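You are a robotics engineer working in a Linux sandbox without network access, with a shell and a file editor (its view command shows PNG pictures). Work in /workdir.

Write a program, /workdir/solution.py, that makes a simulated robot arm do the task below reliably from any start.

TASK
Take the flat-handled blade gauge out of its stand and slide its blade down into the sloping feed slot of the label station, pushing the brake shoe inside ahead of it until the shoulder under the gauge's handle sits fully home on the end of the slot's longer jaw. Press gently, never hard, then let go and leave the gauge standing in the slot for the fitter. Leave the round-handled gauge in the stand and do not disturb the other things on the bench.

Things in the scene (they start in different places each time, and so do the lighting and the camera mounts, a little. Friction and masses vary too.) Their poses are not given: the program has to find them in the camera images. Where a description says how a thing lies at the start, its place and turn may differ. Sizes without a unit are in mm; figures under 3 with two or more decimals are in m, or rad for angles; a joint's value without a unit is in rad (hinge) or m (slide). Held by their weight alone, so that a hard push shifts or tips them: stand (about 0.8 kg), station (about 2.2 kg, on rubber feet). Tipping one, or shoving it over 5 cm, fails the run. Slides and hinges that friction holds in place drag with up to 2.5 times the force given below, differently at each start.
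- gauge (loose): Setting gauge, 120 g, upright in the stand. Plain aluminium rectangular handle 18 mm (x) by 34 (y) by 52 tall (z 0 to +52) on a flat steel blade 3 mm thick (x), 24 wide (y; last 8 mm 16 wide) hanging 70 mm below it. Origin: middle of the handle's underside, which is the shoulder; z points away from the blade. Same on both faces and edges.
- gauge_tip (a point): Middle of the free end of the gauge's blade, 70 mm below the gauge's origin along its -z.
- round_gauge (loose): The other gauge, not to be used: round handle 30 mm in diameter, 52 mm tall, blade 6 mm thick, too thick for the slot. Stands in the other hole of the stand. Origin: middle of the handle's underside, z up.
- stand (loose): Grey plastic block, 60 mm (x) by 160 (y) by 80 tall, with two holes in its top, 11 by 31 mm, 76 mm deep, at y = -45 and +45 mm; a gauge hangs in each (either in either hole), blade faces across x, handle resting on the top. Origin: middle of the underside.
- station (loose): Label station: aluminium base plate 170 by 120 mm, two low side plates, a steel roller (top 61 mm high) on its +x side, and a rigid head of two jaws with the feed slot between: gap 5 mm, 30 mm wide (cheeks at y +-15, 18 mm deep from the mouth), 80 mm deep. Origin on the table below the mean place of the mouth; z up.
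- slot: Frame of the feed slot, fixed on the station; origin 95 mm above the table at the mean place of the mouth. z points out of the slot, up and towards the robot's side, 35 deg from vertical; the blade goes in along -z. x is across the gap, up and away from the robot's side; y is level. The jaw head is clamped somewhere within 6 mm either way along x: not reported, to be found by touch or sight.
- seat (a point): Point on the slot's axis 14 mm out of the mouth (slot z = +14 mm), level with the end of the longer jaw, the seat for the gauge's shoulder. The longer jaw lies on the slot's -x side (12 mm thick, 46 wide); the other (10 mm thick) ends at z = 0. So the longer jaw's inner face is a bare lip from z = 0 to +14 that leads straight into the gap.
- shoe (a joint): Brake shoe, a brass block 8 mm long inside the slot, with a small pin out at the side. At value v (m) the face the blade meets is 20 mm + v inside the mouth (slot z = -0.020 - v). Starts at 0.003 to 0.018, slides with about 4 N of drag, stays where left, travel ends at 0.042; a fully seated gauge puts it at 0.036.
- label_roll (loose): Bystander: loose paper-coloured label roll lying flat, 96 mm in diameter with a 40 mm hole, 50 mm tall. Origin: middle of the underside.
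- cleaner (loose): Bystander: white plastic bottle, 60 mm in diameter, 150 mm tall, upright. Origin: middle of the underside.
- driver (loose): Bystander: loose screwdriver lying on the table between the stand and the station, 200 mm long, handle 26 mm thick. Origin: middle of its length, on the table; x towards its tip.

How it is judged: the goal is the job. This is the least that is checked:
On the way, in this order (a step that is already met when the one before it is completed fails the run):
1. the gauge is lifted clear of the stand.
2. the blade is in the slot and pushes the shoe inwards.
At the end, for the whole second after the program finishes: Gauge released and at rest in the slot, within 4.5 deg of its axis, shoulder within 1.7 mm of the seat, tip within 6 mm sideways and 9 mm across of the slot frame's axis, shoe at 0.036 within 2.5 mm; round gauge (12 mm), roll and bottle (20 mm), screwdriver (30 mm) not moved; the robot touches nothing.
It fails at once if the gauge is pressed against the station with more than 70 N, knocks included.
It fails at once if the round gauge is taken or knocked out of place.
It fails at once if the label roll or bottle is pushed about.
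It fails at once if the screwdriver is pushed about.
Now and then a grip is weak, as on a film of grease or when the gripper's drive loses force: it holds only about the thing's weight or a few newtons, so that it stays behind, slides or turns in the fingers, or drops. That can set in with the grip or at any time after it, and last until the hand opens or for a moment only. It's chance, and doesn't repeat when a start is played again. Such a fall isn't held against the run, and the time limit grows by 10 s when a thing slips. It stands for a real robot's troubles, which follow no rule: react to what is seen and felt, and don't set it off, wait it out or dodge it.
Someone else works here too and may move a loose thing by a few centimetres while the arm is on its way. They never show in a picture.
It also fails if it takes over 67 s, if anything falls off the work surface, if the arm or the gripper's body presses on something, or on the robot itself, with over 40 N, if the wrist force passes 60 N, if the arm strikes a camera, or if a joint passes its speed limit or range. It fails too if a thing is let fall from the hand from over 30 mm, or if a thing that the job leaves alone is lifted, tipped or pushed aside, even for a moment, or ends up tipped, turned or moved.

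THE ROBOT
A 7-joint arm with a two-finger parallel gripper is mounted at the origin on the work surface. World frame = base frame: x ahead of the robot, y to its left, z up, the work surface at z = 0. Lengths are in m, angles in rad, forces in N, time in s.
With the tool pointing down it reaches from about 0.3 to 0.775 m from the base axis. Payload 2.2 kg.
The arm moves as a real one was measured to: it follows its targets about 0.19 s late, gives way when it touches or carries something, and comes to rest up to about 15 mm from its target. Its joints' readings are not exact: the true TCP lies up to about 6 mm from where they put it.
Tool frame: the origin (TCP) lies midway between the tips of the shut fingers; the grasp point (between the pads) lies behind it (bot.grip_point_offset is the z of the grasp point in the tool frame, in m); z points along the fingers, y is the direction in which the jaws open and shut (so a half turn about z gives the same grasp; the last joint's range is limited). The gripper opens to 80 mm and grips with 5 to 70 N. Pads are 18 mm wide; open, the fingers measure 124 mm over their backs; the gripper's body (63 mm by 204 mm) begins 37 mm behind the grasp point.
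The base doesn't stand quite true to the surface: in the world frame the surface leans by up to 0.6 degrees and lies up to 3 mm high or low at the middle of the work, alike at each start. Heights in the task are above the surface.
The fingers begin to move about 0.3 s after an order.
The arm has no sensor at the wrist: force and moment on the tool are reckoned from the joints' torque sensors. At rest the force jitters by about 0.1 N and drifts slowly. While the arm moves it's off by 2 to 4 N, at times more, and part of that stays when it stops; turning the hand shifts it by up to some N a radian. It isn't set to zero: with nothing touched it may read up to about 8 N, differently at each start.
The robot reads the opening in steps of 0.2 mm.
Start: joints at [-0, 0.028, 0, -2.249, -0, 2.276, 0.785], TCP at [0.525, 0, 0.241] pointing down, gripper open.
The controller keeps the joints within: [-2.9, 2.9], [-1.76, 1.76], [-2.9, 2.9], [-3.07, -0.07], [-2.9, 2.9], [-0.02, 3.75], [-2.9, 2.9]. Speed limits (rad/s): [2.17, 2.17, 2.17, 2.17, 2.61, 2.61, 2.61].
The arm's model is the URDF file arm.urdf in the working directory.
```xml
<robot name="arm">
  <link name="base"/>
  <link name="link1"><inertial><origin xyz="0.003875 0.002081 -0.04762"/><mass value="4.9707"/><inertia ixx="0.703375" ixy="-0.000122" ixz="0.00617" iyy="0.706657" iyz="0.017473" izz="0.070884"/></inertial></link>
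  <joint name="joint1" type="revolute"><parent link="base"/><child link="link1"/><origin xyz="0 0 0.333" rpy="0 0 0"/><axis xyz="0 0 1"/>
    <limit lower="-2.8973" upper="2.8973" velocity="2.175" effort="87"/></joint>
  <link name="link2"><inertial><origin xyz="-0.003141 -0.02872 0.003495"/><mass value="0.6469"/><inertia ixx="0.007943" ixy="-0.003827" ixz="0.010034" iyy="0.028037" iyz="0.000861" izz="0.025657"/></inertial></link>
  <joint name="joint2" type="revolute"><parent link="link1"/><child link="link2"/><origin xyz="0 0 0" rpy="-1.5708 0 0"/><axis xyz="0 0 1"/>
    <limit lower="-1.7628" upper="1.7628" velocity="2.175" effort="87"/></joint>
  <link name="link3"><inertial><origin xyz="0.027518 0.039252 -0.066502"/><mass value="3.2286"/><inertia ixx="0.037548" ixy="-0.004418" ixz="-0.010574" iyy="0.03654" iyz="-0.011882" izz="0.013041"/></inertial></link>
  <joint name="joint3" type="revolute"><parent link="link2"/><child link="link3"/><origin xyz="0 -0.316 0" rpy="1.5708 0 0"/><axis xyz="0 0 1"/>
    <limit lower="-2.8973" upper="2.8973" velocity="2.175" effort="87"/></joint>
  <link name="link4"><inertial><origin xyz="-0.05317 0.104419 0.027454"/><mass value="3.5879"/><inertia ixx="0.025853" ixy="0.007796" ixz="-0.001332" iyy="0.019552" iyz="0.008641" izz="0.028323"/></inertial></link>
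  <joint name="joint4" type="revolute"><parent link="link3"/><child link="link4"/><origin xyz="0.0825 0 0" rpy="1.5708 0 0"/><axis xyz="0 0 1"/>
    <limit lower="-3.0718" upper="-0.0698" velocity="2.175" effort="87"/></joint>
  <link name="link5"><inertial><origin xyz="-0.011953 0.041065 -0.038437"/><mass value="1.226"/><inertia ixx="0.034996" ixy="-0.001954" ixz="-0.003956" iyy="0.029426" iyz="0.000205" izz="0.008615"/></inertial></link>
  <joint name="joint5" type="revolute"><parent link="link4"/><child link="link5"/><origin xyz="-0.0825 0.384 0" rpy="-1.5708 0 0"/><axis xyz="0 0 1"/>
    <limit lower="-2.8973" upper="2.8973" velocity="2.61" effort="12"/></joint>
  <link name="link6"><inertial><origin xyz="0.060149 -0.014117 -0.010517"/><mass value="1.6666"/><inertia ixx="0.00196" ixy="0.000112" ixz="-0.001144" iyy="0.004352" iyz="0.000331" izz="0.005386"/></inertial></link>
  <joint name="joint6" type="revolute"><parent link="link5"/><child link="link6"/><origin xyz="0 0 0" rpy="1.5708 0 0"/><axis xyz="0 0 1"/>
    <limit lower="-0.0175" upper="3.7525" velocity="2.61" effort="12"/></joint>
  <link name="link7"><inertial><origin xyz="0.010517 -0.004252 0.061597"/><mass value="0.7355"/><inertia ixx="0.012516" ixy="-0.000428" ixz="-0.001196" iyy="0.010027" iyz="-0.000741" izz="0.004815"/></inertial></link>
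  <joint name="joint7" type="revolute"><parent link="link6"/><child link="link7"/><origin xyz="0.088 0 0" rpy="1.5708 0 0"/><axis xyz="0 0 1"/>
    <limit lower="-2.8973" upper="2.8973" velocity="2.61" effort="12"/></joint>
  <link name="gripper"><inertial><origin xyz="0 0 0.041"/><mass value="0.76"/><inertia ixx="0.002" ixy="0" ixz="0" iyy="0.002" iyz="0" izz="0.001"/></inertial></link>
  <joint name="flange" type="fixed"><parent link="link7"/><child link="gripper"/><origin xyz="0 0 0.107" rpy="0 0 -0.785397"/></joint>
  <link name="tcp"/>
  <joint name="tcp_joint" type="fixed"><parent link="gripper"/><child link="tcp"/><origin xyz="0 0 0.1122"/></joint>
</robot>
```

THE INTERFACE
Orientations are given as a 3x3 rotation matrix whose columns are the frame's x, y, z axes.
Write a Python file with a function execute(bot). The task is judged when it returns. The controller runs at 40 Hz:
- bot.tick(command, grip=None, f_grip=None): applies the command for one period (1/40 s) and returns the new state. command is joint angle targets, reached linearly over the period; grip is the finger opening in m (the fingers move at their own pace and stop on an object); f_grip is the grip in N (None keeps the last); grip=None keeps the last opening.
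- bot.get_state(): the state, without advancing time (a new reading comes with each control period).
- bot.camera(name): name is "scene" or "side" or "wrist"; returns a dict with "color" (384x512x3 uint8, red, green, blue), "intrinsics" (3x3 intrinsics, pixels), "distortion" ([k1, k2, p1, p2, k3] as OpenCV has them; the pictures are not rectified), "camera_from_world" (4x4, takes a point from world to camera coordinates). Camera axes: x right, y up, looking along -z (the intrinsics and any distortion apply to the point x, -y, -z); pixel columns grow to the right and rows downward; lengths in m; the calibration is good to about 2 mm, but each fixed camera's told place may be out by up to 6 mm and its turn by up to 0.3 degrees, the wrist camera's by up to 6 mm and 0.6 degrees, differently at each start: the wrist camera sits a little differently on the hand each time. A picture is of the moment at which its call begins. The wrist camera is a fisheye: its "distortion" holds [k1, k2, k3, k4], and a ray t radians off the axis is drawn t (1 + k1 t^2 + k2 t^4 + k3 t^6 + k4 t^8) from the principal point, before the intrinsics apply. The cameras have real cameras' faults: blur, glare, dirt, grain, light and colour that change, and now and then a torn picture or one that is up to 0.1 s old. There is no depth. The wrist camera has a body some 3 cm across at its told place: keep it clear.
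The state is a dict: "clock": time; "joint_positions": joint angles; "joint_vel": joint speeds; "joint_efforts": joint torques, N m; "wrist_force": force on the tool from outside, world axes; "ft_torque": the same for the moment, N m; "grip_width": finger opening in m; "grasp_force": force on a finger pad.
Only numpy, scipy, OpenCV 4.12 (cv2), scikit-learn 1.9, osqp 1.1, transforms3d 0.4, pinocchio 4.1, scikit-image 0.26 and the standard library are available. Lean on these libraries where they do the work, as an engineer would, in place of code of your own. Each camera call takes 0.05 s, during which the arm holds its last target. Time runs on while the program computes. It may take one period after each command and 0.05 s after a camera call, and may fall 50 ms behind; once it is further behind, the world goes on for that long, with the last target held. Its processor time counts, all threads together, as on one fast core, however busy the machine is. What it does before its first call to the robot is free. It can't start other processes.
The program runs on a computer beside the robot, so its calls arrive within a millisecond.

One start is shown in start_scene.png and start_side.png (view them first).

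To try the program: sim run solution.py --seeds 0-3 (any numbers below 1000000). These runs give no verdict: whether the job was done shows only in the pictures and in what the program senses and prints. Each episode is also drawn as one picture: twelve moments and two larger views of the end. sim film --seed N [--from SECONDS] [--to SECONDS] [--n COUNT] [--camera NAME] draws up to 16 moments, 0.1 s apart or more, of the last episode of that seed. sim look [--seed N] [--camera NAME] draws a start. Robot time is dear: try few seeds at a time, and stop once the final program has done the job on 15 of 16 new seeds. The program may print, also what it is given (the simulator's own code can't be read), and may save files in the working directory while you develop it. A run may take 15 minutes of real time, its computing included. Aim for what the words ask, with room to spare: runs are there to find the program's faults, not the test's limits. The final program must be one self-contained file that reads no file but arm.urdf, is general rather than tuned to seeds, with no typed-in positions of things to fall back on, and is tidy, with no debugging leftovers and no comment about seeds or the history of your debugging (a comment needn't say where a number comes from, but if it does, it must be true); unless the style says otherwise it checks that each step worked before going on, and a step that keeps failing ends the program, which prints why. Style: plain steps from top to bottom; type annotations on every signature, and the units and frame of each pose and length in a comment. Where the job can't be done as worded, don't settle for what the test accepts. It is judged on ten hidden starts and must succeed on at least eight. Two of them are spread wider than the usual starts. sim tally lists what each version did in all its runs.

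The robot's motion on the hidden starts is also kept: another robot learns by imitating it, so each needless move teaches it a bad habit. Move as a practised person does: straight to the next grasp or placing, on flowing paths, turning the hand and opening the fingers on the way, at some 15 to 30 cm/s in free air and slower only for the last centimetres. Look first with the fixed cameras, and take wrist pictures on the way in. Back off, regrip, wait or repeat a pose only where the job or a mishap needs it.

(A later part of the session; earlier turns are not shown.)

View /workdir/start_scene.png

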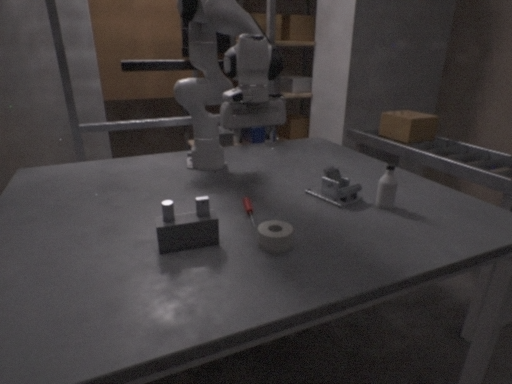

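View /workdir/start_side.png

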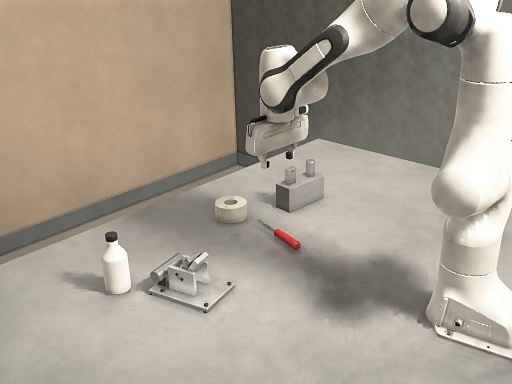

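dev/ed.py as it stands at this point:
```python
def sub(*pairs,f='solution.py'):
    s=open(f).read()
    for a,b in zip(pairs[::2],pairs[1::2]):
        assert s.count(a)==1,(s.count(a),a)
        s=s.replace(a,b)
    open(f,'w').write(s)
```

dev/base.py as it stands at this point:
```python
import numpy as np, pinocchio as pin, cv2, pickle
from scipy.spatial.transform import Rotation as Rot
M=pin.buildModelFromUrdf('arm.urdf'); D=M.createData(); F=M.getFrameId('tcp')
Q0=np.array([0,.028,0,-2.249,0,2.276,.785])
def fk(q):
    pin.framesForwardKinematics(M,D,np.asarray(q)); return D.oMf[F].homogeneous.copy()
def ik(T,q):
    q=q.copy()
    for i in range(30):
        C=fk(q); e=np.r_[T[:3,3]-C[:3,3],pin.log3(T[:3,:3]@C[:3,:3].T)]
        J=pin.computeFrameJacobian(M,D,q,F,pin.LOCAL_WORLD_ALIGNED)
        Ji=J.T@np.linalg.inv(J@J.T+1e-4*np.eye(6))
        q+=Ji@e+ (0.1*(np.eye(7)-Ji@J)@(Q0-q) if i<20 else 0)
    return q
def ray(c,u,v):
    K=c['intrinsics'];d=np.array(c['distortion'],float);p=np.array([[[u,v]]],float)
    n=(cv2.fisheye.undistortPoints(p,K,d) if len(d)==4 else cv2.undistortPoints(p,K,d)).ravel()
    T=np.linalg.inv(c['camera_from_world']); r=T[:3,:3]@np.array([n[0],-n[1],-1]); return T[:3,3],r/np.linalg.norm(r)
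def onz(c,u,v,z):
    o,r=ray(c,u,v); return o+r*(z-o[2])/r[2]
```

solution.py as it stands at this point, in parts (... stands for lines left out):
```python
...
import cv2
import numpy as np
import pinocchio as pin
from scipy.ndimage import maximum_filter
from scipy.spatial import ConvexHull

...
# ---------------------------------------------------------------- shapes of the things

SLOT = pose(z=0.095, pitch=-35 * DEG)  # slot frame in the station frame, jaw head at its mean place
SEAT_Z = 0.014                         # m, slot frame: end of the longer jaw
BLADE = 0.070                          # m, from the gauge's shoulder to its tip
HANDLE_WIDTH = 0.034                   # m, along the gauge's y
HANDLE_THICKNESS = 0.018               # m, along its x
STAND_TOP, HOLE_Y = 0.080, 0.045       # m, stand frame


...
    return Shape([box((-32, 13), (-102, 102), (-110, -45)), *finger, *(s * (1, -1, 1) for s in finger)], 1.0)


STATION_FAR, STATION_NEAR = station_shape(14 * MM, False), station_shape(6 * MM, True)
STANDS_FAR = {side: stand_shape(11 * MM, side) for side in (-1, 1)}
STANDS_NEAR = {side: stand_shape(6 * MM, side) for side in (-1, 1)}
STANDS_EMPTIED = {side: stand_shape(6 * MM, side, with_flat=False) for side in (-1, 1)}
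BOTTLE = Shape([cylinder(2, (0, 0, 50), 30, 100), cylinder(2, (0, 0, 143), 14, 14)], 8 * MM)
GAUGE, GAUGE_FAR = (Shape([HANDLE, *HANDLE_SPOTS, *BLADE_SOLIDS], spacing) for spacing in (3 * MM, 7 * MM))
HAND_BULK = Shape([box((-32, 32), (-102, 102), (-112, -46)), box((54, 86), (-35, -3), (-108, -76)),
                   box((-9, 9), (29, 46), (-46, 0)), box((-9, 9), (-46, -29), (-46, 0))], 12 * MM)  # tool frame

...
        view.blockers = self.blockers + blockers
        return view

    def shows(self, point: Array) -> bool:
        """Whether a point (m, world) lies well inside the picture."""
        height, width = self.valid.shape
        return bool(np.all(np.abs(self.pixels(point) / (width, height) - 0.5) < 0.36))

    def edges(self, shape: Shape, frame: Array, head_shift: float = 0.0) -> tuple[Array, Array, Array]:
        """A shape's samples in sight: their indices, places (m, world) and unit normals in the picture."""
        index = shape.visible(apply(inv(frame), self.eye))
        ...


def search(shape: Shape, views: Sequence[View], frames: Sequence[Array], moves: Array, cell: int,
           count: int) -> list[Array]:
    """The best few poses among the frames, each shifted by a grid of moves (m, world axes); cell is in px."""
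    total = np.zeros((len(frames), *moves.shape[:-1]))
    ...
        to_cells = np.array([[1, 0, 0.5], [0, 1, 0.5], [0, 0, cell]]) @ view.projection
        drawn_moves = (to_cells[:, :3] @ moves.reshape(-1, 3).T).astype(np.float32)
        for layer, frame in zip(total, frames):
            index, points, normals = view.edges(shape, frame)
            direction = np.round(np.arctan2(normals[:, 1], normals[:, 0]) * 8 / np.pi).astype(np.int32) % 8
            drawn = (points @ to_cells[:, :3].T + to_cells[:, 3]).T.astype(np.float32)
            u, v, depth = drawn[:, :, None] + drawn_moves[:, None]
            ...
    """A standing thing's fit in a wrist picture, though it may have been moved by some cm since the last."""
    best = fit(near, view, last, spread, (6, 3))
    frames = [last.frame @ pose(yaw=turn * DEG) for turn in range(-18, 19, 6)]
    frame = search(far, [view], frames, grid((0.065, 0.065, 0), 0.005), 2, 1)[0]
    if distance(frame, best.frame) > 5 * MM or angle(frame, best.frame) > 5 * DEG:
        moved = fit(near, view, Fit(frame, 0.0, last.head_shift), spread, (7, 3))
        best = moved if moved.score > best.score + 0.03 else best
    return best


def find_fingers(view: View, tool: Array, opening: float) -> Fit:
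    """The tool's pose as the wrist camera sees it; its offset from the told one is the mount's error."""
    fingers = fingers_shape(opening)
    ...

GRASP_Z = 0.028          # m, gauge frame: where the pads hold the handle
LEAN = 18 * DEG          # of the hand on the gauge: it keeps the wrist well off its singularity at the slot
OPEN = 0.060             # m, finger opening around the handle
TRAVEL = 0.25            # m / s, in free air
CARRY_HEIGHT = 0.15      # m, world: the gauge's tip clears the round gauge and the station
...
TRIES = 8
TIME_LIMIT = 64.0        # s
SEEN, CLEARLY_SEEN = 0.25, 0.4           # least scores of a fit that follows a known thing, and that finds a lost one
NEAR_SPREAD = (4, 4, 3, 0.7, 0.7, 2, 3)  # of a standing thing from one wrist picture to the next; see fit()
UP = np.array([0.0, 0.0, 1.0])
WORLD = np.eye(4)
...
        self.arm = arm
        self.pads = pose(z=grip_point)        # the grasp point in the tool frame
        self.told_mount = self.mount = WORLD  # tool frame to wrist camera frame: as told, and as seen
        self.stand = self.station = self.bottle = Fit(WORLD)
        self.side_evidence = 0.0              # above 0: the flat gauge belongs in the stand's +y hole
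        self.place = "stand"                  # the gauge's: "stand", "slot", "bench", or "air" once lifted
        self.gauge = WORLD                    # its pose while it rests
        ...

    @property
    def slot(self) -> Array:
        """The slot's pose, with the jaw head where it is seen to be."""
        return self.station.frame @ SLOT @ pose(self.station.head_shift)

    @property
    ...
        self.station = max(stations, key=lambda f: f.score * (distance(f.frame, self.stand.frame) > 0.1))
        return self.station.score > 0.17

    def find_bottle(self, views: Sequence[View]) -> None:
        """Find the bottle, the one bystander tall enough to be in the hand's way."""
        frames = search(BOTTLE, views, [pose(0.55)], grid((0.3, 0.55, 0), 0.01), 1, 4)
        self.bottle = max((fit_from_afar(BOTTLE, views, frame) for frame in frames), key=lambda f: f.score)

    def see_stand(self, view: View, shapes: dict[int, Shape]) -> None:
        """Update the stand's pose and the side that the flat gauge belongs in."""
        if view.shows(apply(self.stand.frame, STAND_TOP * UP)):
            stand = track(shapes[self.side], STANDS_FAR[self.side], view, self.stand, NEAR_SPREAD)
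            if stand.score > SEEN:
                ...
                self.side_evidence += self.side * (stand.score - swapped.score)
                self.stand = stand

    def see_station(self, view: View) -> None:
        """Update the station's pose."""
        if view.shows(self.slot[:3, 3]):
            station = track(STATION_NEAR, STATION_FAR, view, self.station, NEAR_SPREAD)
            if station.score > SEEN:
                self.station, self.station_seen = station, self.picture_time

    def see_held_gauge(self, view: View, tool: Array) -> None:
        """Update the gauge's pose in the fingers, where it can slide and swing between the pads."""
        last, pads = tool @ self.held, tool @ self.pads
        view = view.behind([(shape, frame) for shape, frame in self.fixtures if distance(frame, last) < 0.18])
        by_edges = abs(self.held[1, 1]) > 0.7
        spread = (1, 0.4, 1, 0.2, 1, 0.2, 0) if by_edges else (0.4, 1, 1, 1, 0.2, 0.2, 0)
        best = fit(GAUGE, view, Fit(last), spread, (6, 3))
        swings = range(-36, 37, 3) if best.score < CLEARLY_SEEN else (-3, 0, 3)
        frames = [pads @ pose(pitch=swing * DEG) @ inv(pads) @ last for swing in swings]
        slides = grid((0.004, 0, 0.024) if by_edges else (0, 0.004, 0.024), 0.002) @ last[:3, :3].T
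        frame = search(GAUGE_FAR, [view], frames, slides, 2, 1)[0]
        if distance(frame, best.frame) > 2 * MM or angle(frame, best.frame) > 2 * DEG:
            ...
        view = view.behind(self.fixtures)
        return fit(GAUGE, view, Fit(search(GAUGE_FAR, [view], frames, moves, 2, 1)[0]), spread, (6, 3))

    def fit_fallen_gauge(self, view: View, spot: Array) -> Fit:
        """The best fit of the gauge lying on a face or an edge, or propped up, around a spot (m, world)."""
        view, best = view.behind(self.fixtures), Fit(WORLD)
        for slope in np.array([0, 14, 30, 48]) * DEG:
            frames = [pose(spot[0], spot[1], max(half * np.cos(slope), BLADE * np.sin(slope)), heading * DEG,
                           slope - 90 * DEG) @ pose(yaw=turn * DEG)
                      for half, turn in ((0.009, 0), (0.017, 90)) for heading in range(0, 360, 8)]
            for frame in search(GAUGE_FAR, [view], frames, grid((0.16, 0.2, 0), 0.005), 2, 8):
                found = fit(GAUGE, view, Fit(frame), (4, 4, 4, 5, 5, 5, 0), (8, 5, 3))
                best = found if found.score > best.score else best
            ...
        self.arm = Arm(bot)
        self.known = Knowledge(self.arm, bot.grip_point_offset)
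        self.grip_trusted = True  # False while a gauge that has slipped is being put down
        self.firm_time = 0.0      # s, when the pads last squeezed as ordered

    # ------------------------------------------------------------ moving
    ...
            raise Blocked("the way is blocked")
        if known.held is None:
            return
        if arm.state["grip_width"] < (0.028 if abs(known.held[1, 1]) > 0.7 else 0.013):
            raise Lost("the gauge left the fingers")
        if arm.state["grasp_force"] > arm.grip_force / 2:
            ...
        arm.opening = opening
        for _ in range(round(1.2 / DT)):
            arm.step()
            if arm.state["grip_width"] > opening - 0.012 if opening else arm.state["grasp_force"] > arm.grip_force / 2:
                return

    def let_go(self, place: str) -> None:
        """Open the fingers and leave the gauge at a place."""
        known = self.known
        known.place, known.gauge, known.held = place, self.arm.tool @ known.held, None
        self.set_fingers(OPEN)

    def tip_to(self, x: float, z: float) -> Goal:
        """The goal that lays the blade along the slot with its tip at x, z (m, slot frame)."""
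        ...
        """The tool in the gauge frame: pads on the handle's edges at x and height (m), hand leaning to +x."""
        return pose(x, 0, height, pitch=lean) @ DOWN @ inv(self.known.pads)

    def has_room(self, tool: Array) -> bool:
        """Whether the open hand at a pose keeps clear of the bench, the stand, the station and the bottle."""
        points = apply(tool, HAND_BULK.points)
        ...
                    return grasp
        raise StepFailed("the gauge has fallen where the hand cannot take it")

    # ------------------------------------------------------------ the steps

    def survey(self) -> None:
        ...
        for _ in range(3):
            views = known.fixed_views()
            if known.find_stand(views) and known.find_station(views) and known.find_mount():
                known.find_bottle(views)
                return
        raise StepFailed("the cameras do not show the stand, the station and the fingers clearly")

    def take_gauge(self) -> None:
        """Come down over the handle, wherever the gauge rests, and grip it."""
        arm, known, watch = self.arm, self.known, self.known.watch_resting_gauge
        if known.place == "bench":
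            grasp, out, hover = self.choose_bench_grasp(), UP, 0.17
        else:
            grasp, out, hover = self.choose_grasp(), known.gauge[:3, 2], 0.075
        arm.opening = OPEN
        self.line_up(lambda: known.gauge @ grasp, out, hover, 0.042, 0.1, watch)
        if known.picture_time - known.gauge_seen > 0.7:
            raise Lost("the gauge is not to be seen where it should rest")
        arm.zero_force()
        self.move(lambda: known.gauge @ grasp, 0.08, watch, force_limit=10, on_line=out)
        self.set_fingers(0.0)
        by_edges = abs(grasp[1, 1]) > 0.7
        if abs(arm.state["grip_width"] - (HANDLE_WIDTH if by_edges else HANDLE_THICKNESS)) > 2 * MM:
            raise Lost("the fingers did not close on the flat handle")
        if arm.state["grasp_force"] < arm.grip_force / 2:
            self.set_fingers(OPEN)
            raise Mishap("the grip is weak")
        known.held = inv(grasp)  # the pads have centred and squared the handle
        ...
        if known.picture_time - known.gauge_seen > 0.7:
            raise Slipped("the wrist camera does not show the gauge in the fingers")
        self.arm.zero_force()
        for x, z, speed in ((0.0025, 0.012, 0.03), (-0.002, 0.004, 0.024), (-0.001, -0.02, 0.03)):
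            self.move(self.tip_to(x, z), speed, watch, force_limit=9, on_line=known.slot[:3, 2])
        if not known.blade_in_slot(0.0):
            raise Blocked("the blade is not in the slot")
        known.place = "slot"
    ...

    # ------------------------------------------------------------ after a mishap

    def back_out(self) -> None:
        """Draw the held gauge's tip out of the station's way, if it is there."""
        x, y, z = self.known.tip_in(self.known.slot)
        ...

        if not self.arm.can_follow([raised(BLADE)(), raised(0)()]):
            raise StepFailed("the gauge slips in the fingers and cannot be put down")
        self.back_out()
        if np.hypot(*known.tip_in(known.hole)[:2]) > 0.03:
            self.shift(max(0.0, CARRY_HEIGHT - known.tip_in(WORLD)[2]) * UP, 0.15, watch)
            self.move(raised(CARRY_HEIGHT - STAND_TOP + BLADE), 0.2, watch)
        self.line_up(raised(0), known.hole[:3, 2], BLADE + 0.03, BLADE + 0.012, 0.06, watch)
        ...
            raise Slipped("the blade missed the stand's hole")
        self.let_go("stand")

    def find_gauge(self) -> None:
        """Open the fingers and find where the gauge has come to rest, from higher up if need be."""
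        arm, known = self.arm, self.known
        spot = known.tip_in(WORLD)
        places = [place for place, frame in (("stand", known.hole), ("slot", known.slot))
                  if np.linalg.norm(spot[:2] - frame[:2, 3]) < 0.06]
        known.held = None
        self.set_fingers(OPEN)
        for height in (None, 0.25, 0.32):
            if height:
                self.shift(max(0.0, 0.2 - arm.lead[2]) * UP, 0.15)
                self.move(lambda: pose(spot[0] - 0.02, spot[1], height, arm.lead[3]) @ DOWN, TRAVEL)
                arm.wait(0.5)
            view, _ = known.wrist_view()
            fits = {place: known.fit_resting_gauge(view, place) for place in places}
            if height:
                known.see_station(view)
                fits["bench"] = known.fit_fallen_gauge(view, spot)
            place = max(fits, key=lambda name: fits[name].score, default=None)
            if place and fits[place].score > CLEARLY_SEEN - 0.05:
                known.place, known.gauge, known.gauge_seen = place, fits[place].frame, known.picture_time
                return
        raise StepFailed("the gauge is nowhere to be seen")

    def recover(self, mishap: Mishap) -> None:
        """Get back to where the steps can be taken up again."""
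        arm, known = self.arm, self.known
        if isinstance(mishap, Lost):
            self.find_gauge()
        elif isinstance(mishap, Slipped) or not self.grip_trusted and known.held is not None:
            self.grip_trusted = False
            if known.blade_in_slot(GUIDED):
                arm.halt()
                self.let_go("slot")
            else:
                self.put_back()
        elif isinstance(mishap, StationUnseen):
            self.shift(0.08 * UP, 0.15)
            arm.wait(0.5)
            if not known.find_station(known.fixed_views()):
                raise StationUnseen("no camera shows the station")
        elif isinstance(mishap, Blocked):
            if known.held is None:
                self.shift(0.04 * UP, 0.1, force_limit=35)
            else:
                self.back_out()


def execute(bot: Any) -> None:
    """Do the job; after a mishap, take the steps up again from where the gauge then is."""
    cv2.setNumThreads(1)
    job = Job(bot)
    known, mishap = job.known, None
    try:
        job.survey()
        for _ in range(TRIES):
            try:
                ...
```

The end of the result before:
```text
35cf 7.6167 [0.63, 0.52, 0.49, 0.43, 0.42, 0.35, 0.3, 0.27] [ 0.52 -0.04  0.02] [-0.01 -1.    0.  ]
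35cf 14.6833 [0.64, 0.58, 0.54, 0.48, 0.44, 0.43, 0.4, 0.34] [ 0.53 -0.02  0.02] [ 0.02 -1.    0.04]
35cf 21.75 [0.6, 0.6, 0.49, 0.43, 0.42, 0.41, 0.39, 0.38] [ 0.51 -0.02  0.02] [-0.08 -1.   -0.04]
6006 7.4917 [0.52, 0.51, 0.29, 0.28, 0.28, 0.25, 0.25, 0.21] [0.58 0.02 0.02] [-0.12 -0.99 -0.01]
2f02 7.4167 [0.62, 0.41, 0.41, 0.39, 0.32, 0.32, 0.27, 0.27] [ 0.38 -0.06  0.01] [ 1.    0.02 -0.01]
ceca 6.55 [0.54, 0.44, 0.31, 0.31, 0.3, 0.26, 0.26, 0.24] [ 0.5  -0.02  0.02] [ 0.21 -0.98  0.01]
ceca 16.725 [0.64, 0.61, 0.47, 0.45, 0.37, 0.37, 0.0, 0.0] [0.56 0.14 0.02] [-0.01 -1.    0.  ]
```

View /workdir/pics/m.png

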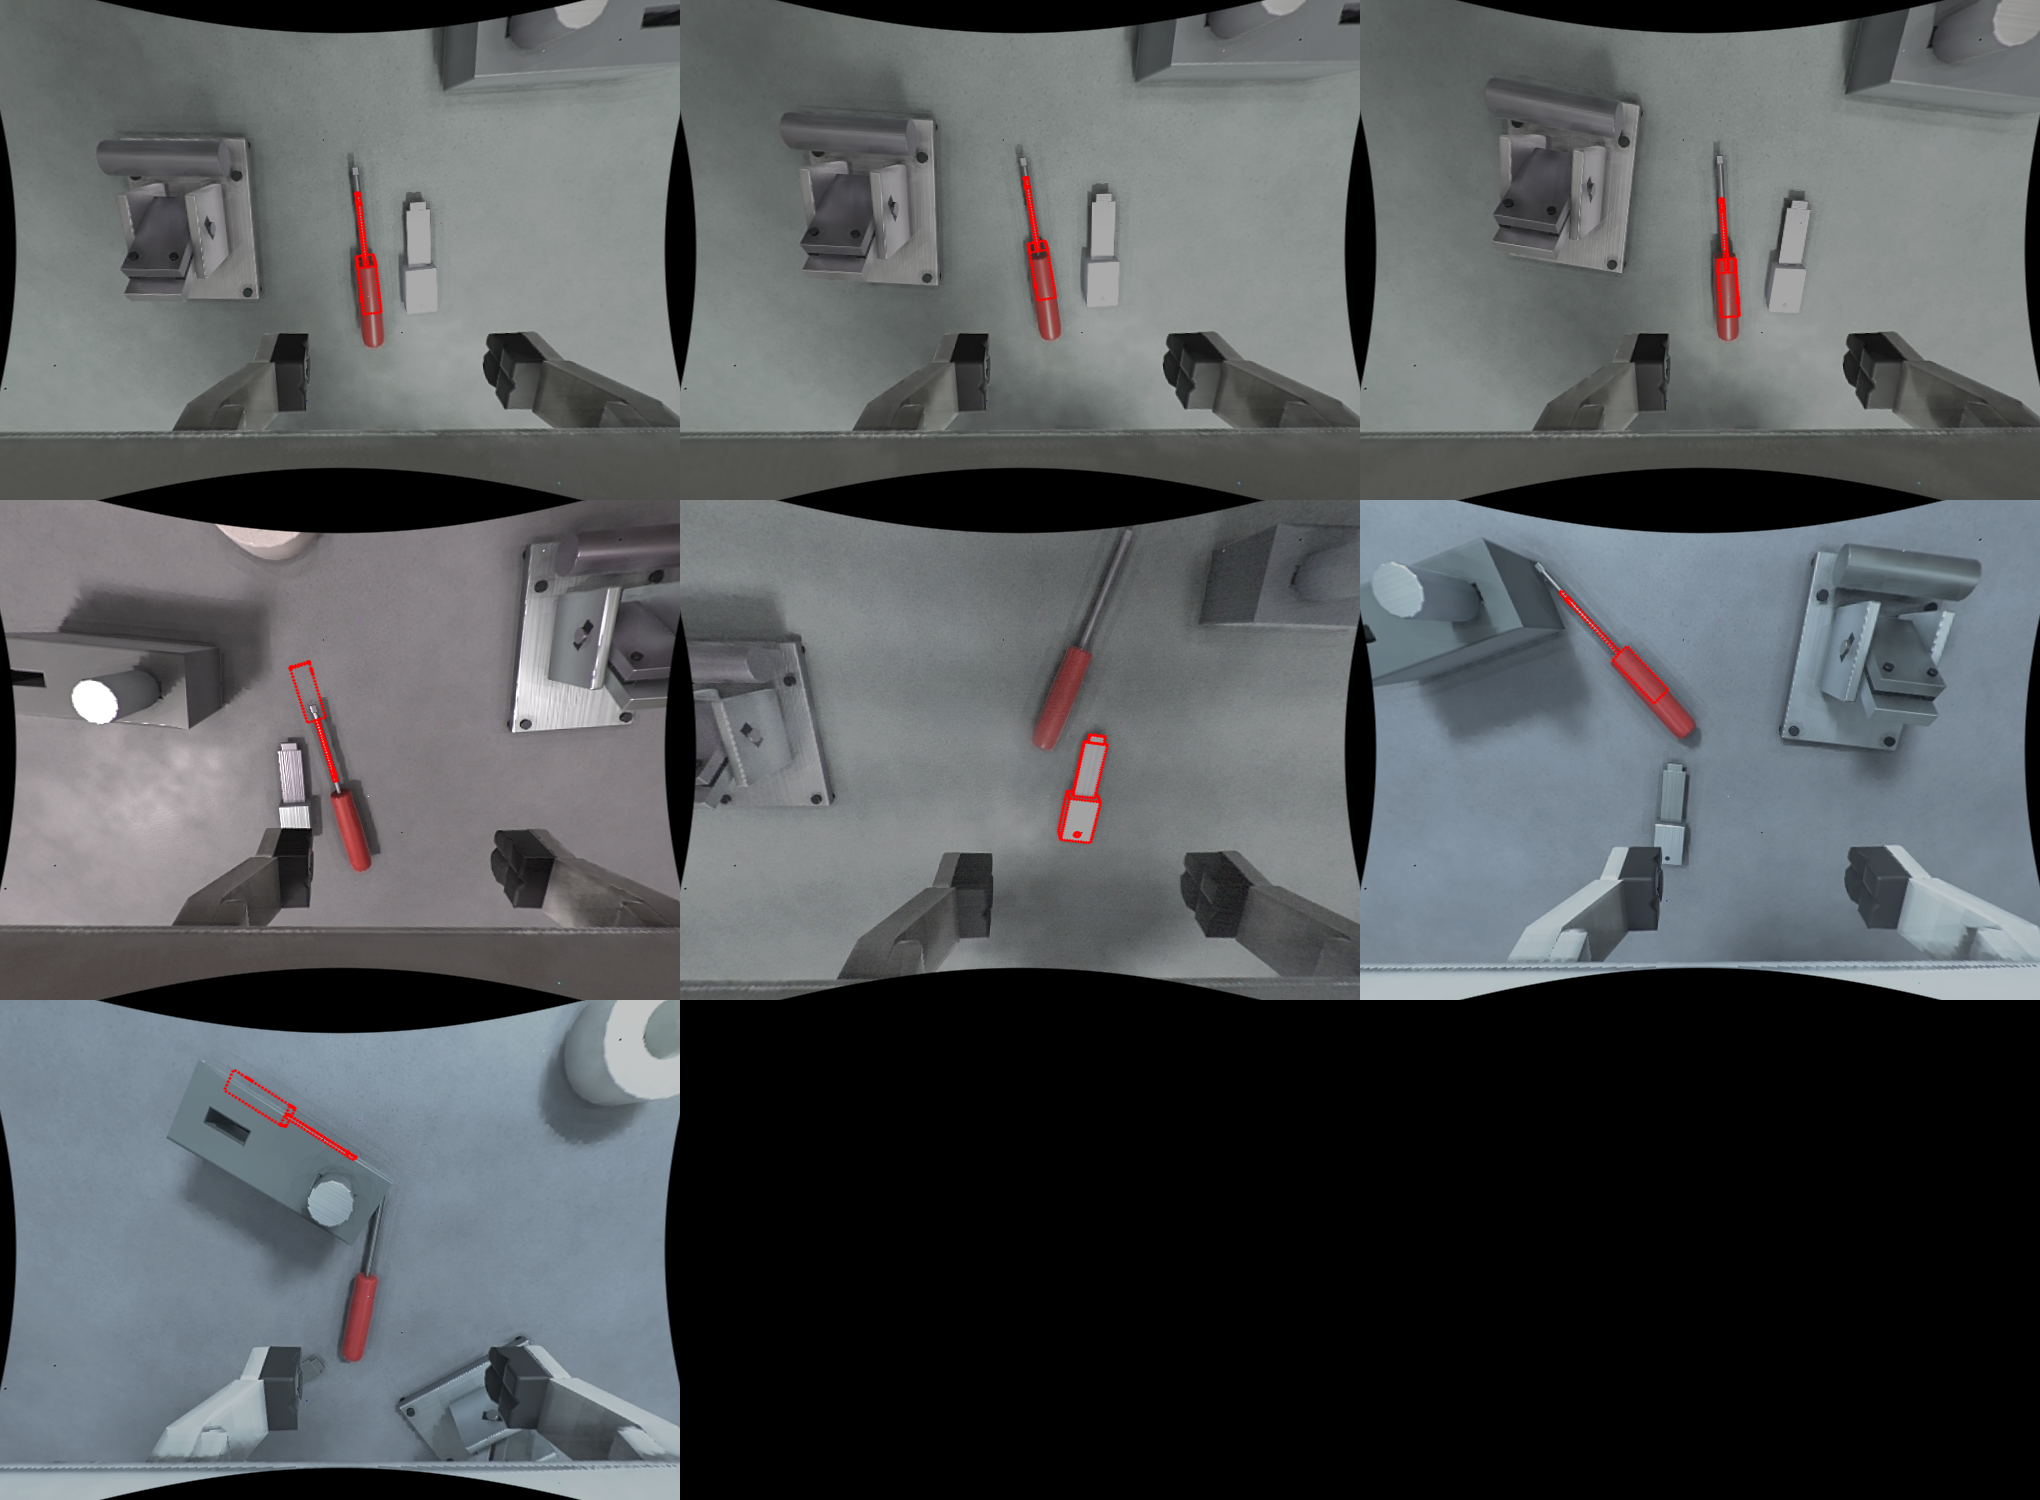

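```bash
cd /workdir; python3 - <<'E'
import sys;sys.path.insert(0,'dev')
from ed import sub
s=open('solution.py').read()
def between(a,b):
    i=s.index(a);return s[i:s.index(b,i)]
sub("HANDLE_THICKNESS = 0.018               # m, along its x\n","",
"GAUGE, GAUGE_FAR =","""ROLL = Shape([cylinder(2, (0, 0, 25), 49, 50), cylinder(2, (0, 0, 25), 20, 50.5)], 12 * MM)
DRIVER = Shape([cylinder(0, (-50, 0, 13), 13, 100), cylinder(0, (50, 0, 13), 4, 100)], 6 * MM)
GAUGE, GAUGE_FAR =""",
between("HAND_BULK =","\n# -----"),"""HAND_BULK = Shape([box((-32, 32), (-102, 102), (-112, -46)), box((54, 86), (-35, -3), (-108, -76)),  # body, camera
                   box((-10, 10), (-44, 44), (-46, -30)), box((-8, 8), (-36, 36), (-30, 0))], 6 * MM)  # fingers
""",
between("    def shows(self","    def edges("),'''    def shows(self, shape: Shape, frame: Array) -> bool:
        """Whether enough of a shape is in the picture to fit it."""
        return len(self.edges(shape, frame)[0]) > 0.35 * len(shape.visible(apply(inv(frame), self.eye)))

''',
"view.shows(apply(self.stand.frame, STAND_TOP * UP))","view.shows(STANDS_FAR[self.side], self.stand.frame)",
"           count: int) -> list[Array]:","           count: int, head_shift: float = 0.0) -> list[Array]:",
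"view.edges(shape, frame)\n            direction","view.edges(shape, frame, head_shift)\n            direction",
"0.005), 2, 1)[0]\n    if distance(frame, best.frame) > 5","0.005), 2, 1, last.head_shift)[0]\n    if distance(frame, best.frame) > 5",
"def find_fingers(",'''def head_shift_scores(view: View, station: Array) -> Array:
    """For each of HEAD_SHIFTS, the share of the jaw head's edges that the picture shows there."""
    index, points, normals = view.edges(STATION_NEAR, station)
    on_head = STATION_NEAR.on_head[index] > 0
    if on_head.sum() < 30:
        return np.zeros(len(HEAD_SHIFTS))
    points, normals, offsets = points[on_head], normals[on_head], np.arange(-20, 20.1, 0.5)
    pixels = view.pixels(points)
    rates = np.sum((view.pixels(points + MM * (station @ SLOT)[:3, 0]) - pixels) * normals, axis=1) / MM  # px / m
    strengths = gaussian_filter1d(view.edge_strengths(pixels, normals, offsets), 2.5, axis=1)
    columns = np.searchsorted(offsets, np.outer(rates, HEAD_SHIFTS) - 0.25).clip(max=len(offsets) - 1)
    return np.take_along_axis(strengths, columns, axis=1).mean(axis=0)


def find_fingers(''',
"import maximum_filter","import gaussian_filter1d, maximum_filter",
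"SEAT_Z = 0.014 ","HEAD_SHIFTS = np.linspace(-7, 7, 57) * MM  # along the slot's x: where the jaw head may be clamped\nSEAT_Z = 0.014 ",
"(4, 4, 3, 0.7, 0.7, 2, 3) ","(4, 4, 3, 0.7, 0.7, 2, 1) ",
between("    def see_station(","    def see_held_gauge"),'''    def see_station(self, view: View) -> None:
        """Update the station's pose, starting the jaw head where all pictures so far agree best."""
        if view.shows(STATION_FAR, self.station.frame):
            station = track(STATION_NEAR, STATION_FAR, view, self.station, NEAR_SPREAD)
            if station.score > SEEN:
                self.head_evidence = self.head_evidence + head_shift_scores(view, station.frame)
                head_shift = HEAD_SHIFTS[np.argmax(self.head_evidence)]
                if abs(head_shift - station.head_shift) > MM:
                    station = fit(STATION_NEAR, view, Fit(station.frame, 0.0, head_shift), NEAR_SPREAD, (4,))
                self.station, self.station_seen = station, self.picture_time

''',
"""        self.stand = self.station = self.bottle = Fit(WORLD)
""","""        self.stand = self.station = Fit(WORLD)
        self.bystanders: dict[Shape, Array] = {}  # the poses of those that have been looked for
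        self.head_evidence = np.zeros(len(HEAD_SHIFTS))
        self.felt_shift = 0.0                 # m along the slot's x: how far from its seen place the lip was felt
""",
'''where it is seen to be."""
        return self.station.frame @ SLOT @ pose(self.station.head_shift)''','''where it is found to be."""
        return self.station.frame @ SLOT @ pose(self.station.head_shift + self.felt_shift)''',
between("    def find_bottle","    def see_stand"),'''    def find_bystander(self, shape: Shape, views: Sequence[View], yaws: Sequence[float] = (0.0,)) -> None:
        """Find a bystander in the fixed cameras' views, at about one of the yaws (rad)."""
        frames = search(shape, views, [pose(0.55, yaw=yaw) for yaw in yaws], grid((0.3, 0.55, 0), 0.01), 1, 4)
        self.bystanders[shape] = max((fit_from_afar(shape, views, f) for f in frames), key=lambda f: f.score).frame

''',
between("        by_edges = abs(self.held","        best = fit(GAUGE, view, Fit(last)"),"        spread = (1, 0.4, 1, 0.2, 1, 0.2, 0)\n",
" if by_edges else (0, 0.004, 0.024)","",
between("    def fit_fallen_gauge","            for frame in search(GAUGE_FAR, [view], frames, grid((0.16"),'''    def fit_fallen_gauge(self, view: View, spot: Array) -> Fit:
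        """The best fit of the gauge lying or propped up, its +x face upwards, around a spot (m, world)."""
        view, best = view.behind(self.fixtures + list(self.bystanders.items())), Fit(WORLD)
        for slope in np.array([0, -10, 14, 30]) * DEG:
            frames = [pose(spot[0], spot[1], max(0.009 - 0.05 * slope, BLADE * slope), heading * DEG, slope - 90 * DEG)
                      for heading in range(0, 360, 8)]
''',
"(0.028 if abs(known.held[1, 1]) > 0.7 else 0.013)","HANDLE_WIDTH - 0.006",
"OPEN = 0.060             # m, finger opening around the handle","OPEN, NARROW = 0.056, 0.044  # m, finger opening around the handle: upright, and among things on the bench",
"""            if arm.state["grip_width"] > opening - 0.012 if opening else arm.state["grasp_force"] > arm.grip_force / 2:
""","""            if arm.state["grip_width"] > NARROW - MM if opening else arm.state["grasp_force"] > arm.grip_force / 2:
""",
"""        known.place, known.gauge, known.held = place, self.arm.tool @ known.held, None
        self.set_fingers(OPEN)""","""        known.place, known.gauge, known.held = place, self.arm.tool @ known.held, None
        self.set_fingers(NARROW if place == "bench" else OPEN)""",
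between("    def has_room","    # ------------------------------------------------------------ the steps"),'''    def has_room(self, shape: Shape, frame: Array, margin: float) -> bool:
        """Whether a shape at a pose keeps out of the bench, and margin (m) away from the things on it."""
        points = apply(frame, shape.points)
        things = self.known.fixtures + list(self.known.bystanders.items())
        return points[:, 2].min() > -4 * MM and not any(thing.touches(apply(inv(place), points), margin)
                                                        for thing, place in things)

    def upright_grasp(self) -> Array:
        """The tool in the gauge frame, for taking the gauge from the stand or the slot."""
        known = self.known
        if known.place == "slot":
            return self.grasp(np.arcsin(np.clip(-known.gauge[:3, 0] @ self.arm.tool[:3, 2], 0, 0.7)))  # as it leans
        x, y, _ = apply(inv(known.gauge), known.bystanders[BOTTLE][:3, 3])
        if -0.06 < x < 0.085 and abs(y) < 0.14:
            return self.grasp(0.0, 0.041)  # the gripper's body stays above the bottle
        return self.grasp(np.interp(np.linalg.norm(known.gauge[:2, 3]), (0.66, 0.77), (LEAN, 0)))  # leaning costs reach

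    def lying_grasp(self, gauge: Array, leans: Sequence[float]) -> Array | None:
        """The tool in the frame of a lying gauge, at the first of the leans (rad) that has room and is in reach."""
        for lean, height in product(leans, (GRASP_Z, 0.039)):
            grasp = self.grasp(lean, height, 0.004)
            tool = gauge @ grasp
            if self.has_room(HAND_BULK, tool, 0.0) and self.arm.can_follow([pose(z=0.17) @ tool, tool]):
                return grasp
        return None

''',
"known.find_bottle(views)","known.find_bystander(BOTTLE, views)",
between("    def take_gauge","        self.line_up(lambda: known.gauge @ grasp"),'''    def take_gauge(self) -> None:
        """Grip the gauge, wherever it rests, in a way that serves for the slot."""
        known = self.known
        if known.place != "bench":
            self.grip(self.upright_grasp())
            return
        grasp = self.lying_grasp(known.gauge, LOW_LEANS)
        self.grip(self.move_fallen_gauge() if grasp is None else grasp)

    def grip(self, grasp: Array) -> None:
        """Come down over the handle to a grasp (the tool in the gauge frame) and close the fingers."""
        arm, known, watch = self.arm, self.known, self.known.watch_resting_gauge
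        if known.place == "bench":
            arm.opening, out, hover = NARROW, UP, 0.17
        else:
            arm.opening, out, hover = OPEN, known.gauge[:3, 2], 0.075
''',
"""        by_edges = abs(grasp[1, 1]) > 0.7
""","","(HANDLE_WIDTH if by_edges else HANDLE_THICKNESS)","HANDLE_WIDTH",
"""            self.set_fingers(OPEN)
            raise Mishap("the grip is weak")""","""            self.set_fingers(NARROW)
            raise Mishap("the grip is weak")""",
"OPEN, NARROW =","LOW_LEANS = np.array([43, 50]) * DEG       # on a lying gauge: the camera will still see the blade's tip\nSTEEP_LEANS = np.array([90, 75, 62]) * DEG  # on a lying gauge, only to move it\nOPEN, NARROW =",
between("        for x, z, speed in ((0.0025","        if not known.blade_in_slot(0.0)"),'''        if self.missed_slot:
            self.feel_for_lip()
        else:
            self.move(self.tip_to(0.0025, 0.012), 0.03, watch, force_limit=9, on_line=known.slot[:3, 2])
            self.move(self.tip_to(-0.002, 0.004), 0.024, watch, force_limit=9, on_line=known.slot[:3, 2])
        self.move(self.tip_to(-0.001, -0.02), 0.03, watch, force_limit=9, on_line=known.slot[:3, 2])
''',
"    def back_out(self)",'''    def feel_for_lip(self) -> None:
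        """Find the longer jaw's lip by touch, sweeping the tip across from over the shorter jaw."""
        arm, known = self.arm, self.known
        self.move(self.tip_to(0.009, 0.02), 0.04)
        self.move(self.tip_to(0.009, 0.007), 0.03, force_limit=9)
        arm.head_for(self.tip_to(-0.014, 0.007)(), 0.012)
        arm.wait(0.4)
        arm.zero_force()
        while arm.force @ known.slot[:3, 0] < 3.0:
            arm.step()
            self.check(force_limit=9)
            if arm.arrived:
                raise Blocked("the blade does not meet the lip")
        arm.halt()
        known.felt_shift += known.tip_in(known.slot)[0] + MM

    def back_out(self)''',
"""            else:
                self.back_out()
""","""            else:
                self.missed_slot = self.missed_slot or np.linalg.norm(known.tip_in(known.slot)) < 0.025
                self.back_out()
""",
"        self.firm_time = 0.0 ","        self.missed_slot = False  # once the blade has, the lip is found by touch\n        self.firm_time = 0.0 ",
between("    def find_gauge(","    def recover("),'''    def find_gauge(self) -> None:
        """Open the fingers and find where the gauge has come to rest, from higher up if need be."""
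        arm, known = self.arm, self.known
        spot = known.tip_in(WORLD) if known.held is not None else known.gauge[:3, 3]
        places = [place for place, frame in (("stand", known.hole), ("slot", known.slot))
                  if np.linalg.norm(spot[:2] - frame[:2, 3]) < 0.06]
        known.held = None
        self.set_fingers(OPEN)
        for height, back in ((None, 0.0), (0.26, 0.07), (0.34, 0.12)):  # m: of the tool, and behind the spot
            if height:
                self.shift(max(0.0, 0.2 - arm.lead[2]) * UP, 0.15)
                self.move(lambda: pose(max(spot[0] - back, 0.35), spot[1], height) @ DOWN, TRAVEL)
                arm.wait(0.5)
            view, _ = known.wrist_view()
            fits = {place: known.fit_resting_gauge(view, place) for place in places}
            if height:
                known.see_surroundings(view)
                fits["bench"] = known.fit_fallen_gauge(view, spot - (0.04, 0, 0))
            place = max(fits, key=lambda name: fits[name].score, default=None)
            if place and fits[place].score > CLEARLY_SEEN:
                known.place, known.gauge, known.gauge_seen = place, fits[place].frame, known.picture_time
                return
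        raise StepFailed("the gauge is nowhere to be seen")

    def move_fallen_gauge(self) -> Array:
        """Lay a gauge that the hand can take only from above on the nearest spot with room for a low grasp.

        Gives that grasp: the tool in the gauge frame.
        """
        known = self.known
        steep = self.lying_grasp(known.gauge, STEEP_LEANS)
        if steep is None:
            raise StepFailed("the gauge has fallen where the hand cannot take it")
        spots = [pose(*known.gauge[:2, 3] + move[:2], 0.009, heading * DEG, -90 * DEG)
                 for move in sorted(grid((0.24, 0.24, 0), 0.03).reshape(-1, 3), key=np.linalg.norm)
                 for heading in (0, -45, 45)]
        for spot in spots:
            if (0.46 < np.linalg.norm(spot[:2, 3]) < 0.7 and self.has_room(GAUGE_FAR, spot, 0.025)
                    and self.has_room(HAND_BULK, spot @ steep, 0.01)
                    and (low := self.lying_grasp(spot, LOW_LEANS[:1])) is not None):
                break
        else:
            raise StepFailed("there is no room on the bench to grip the fallen gauge afresh")
        self.grip(steep)
        self.shift(0.16 * UP, 0.2)
        self.move(lambda: pose(z=0.16) @ spot @ inv(known.held), TRAVEL)
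        self.move(lambda: pose(z=0.03) @ spot @ inv(known.held), 0.2)
        self.arm.zero_force()
        with suppress(Blocked):
            self.move(lambda: pose(z=-0.006) @ spot @ inv(known.held), 0.04, force_limit=6)
        self.let_go("bench")
        self.shift(0.07 * UP, 0.15)
        return low

''',
"    def see_held_gauge(",'''    def see_surroundings(self, view: View) -> None:
        """Update everything that the hand must keep clear of when it goes down to the bench."""
        self.see_station(view)
        self.see_stand(view, STANDS_EMPTIED)
        views = self.fixed_views()
        self.find_bystander(ROLL, views)
        self.find_bystander(DRIVER, views, np.arange(-64, 65, 8) * DEG)
        driver = track(DRIVER, DRIVER, view, Fit(self.bystanders[DRIVER]), NEAR_SPREAD)
        if driver.score > SEEN:
            self.bystanders[DRIVER] = driver.frame

    def see_held_gauge(''')
E
cat > dev/t7.py <<'E'
import sys;sys.path.insert(0,'dev');sys.path.insert(0,'.')
from base import *;import solution as S,glob
np.set_printoptions(precision=1,suppress=True,linewidth=200)
for f in sorted(glob.glob('data/run_*')):
  R=pickle.load(open(f,'rb'));o=[];ev=0
  for i,(tt,n,c) in enumerate(R['pics']):
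    fs=[x for x in R['fits'] if x[0]==i and x[1]=='STATION_NEAR']
    if not fs:continue
    x=max(fs,key=lambda x:x[3]);v=S.View(c,c['camera_from_world']);v.projection,v.eye=x[5],x[6];s=S.head_shift_scores(v,x[2]);ev=ev+s;o.append((S.HEAD_SHIFTS[s.argmax()]*1e3,x[4]*1e3))
  if o:print(f[-8:-4],np.array(o)[:16,0],'acc',round(S.HEAD_SHIFTS[ev.argmax()]*1e3,1),'fit',round(np.median(np.array(o)[:,1]),1))
E
python3 dev/t7.py
```

```text
114e [2.5 2.8 3.  3.3 2.8 3.  3.  2.8 3.5 3.  3.8] acc 3.0 fit 2.9
35cf [-3.5 -3.3 -3. ] acc -3.3 fit -3.1
4c6a [-0.8 -0.5 -1.  -0.2 -0.8 -1.  -1.  -0.8 -0.8 -0.2 -0.2 -0.5 -0.2 -0.5 -0.8] acc -0.8 fit -0.5
6530 [-4.5 -4.2 -4.2 -4.8 -4.8 -4.5 -4.5 -4.5 -4.2 -4.  -4.2 -4.  -3.5 -3.8 -4.  -4.5] acc -4.0 fit 0.8
6a3c [1.2 1.5 1.5 2.  2.  2.  2.5 2.3 2.3 2.3 2.  2.3] acc 2.0 fit 2.0
93ca [-4.5 -4.5 -4.8 -4.5 -3.  -5.  -4.5 -4.5 -4.5 -4.2 -4.2 -4.2 -4.  -3.5] acc -4.5 fit -4.4
c4e3 [6.  6.8 6.  6.  6.2 6.  6.5 6.2 6.2 6.5 6.2 6.5] acc 6.2 fit 6.3
ceca [0.] acc 0.0 fit -0.1
dc91 [2.5 3.  2.5 3.  3.3 3.3 3.  3.  3.  2.8 2.8 2.5 3. ] acc 2.8 fit 2.8
```

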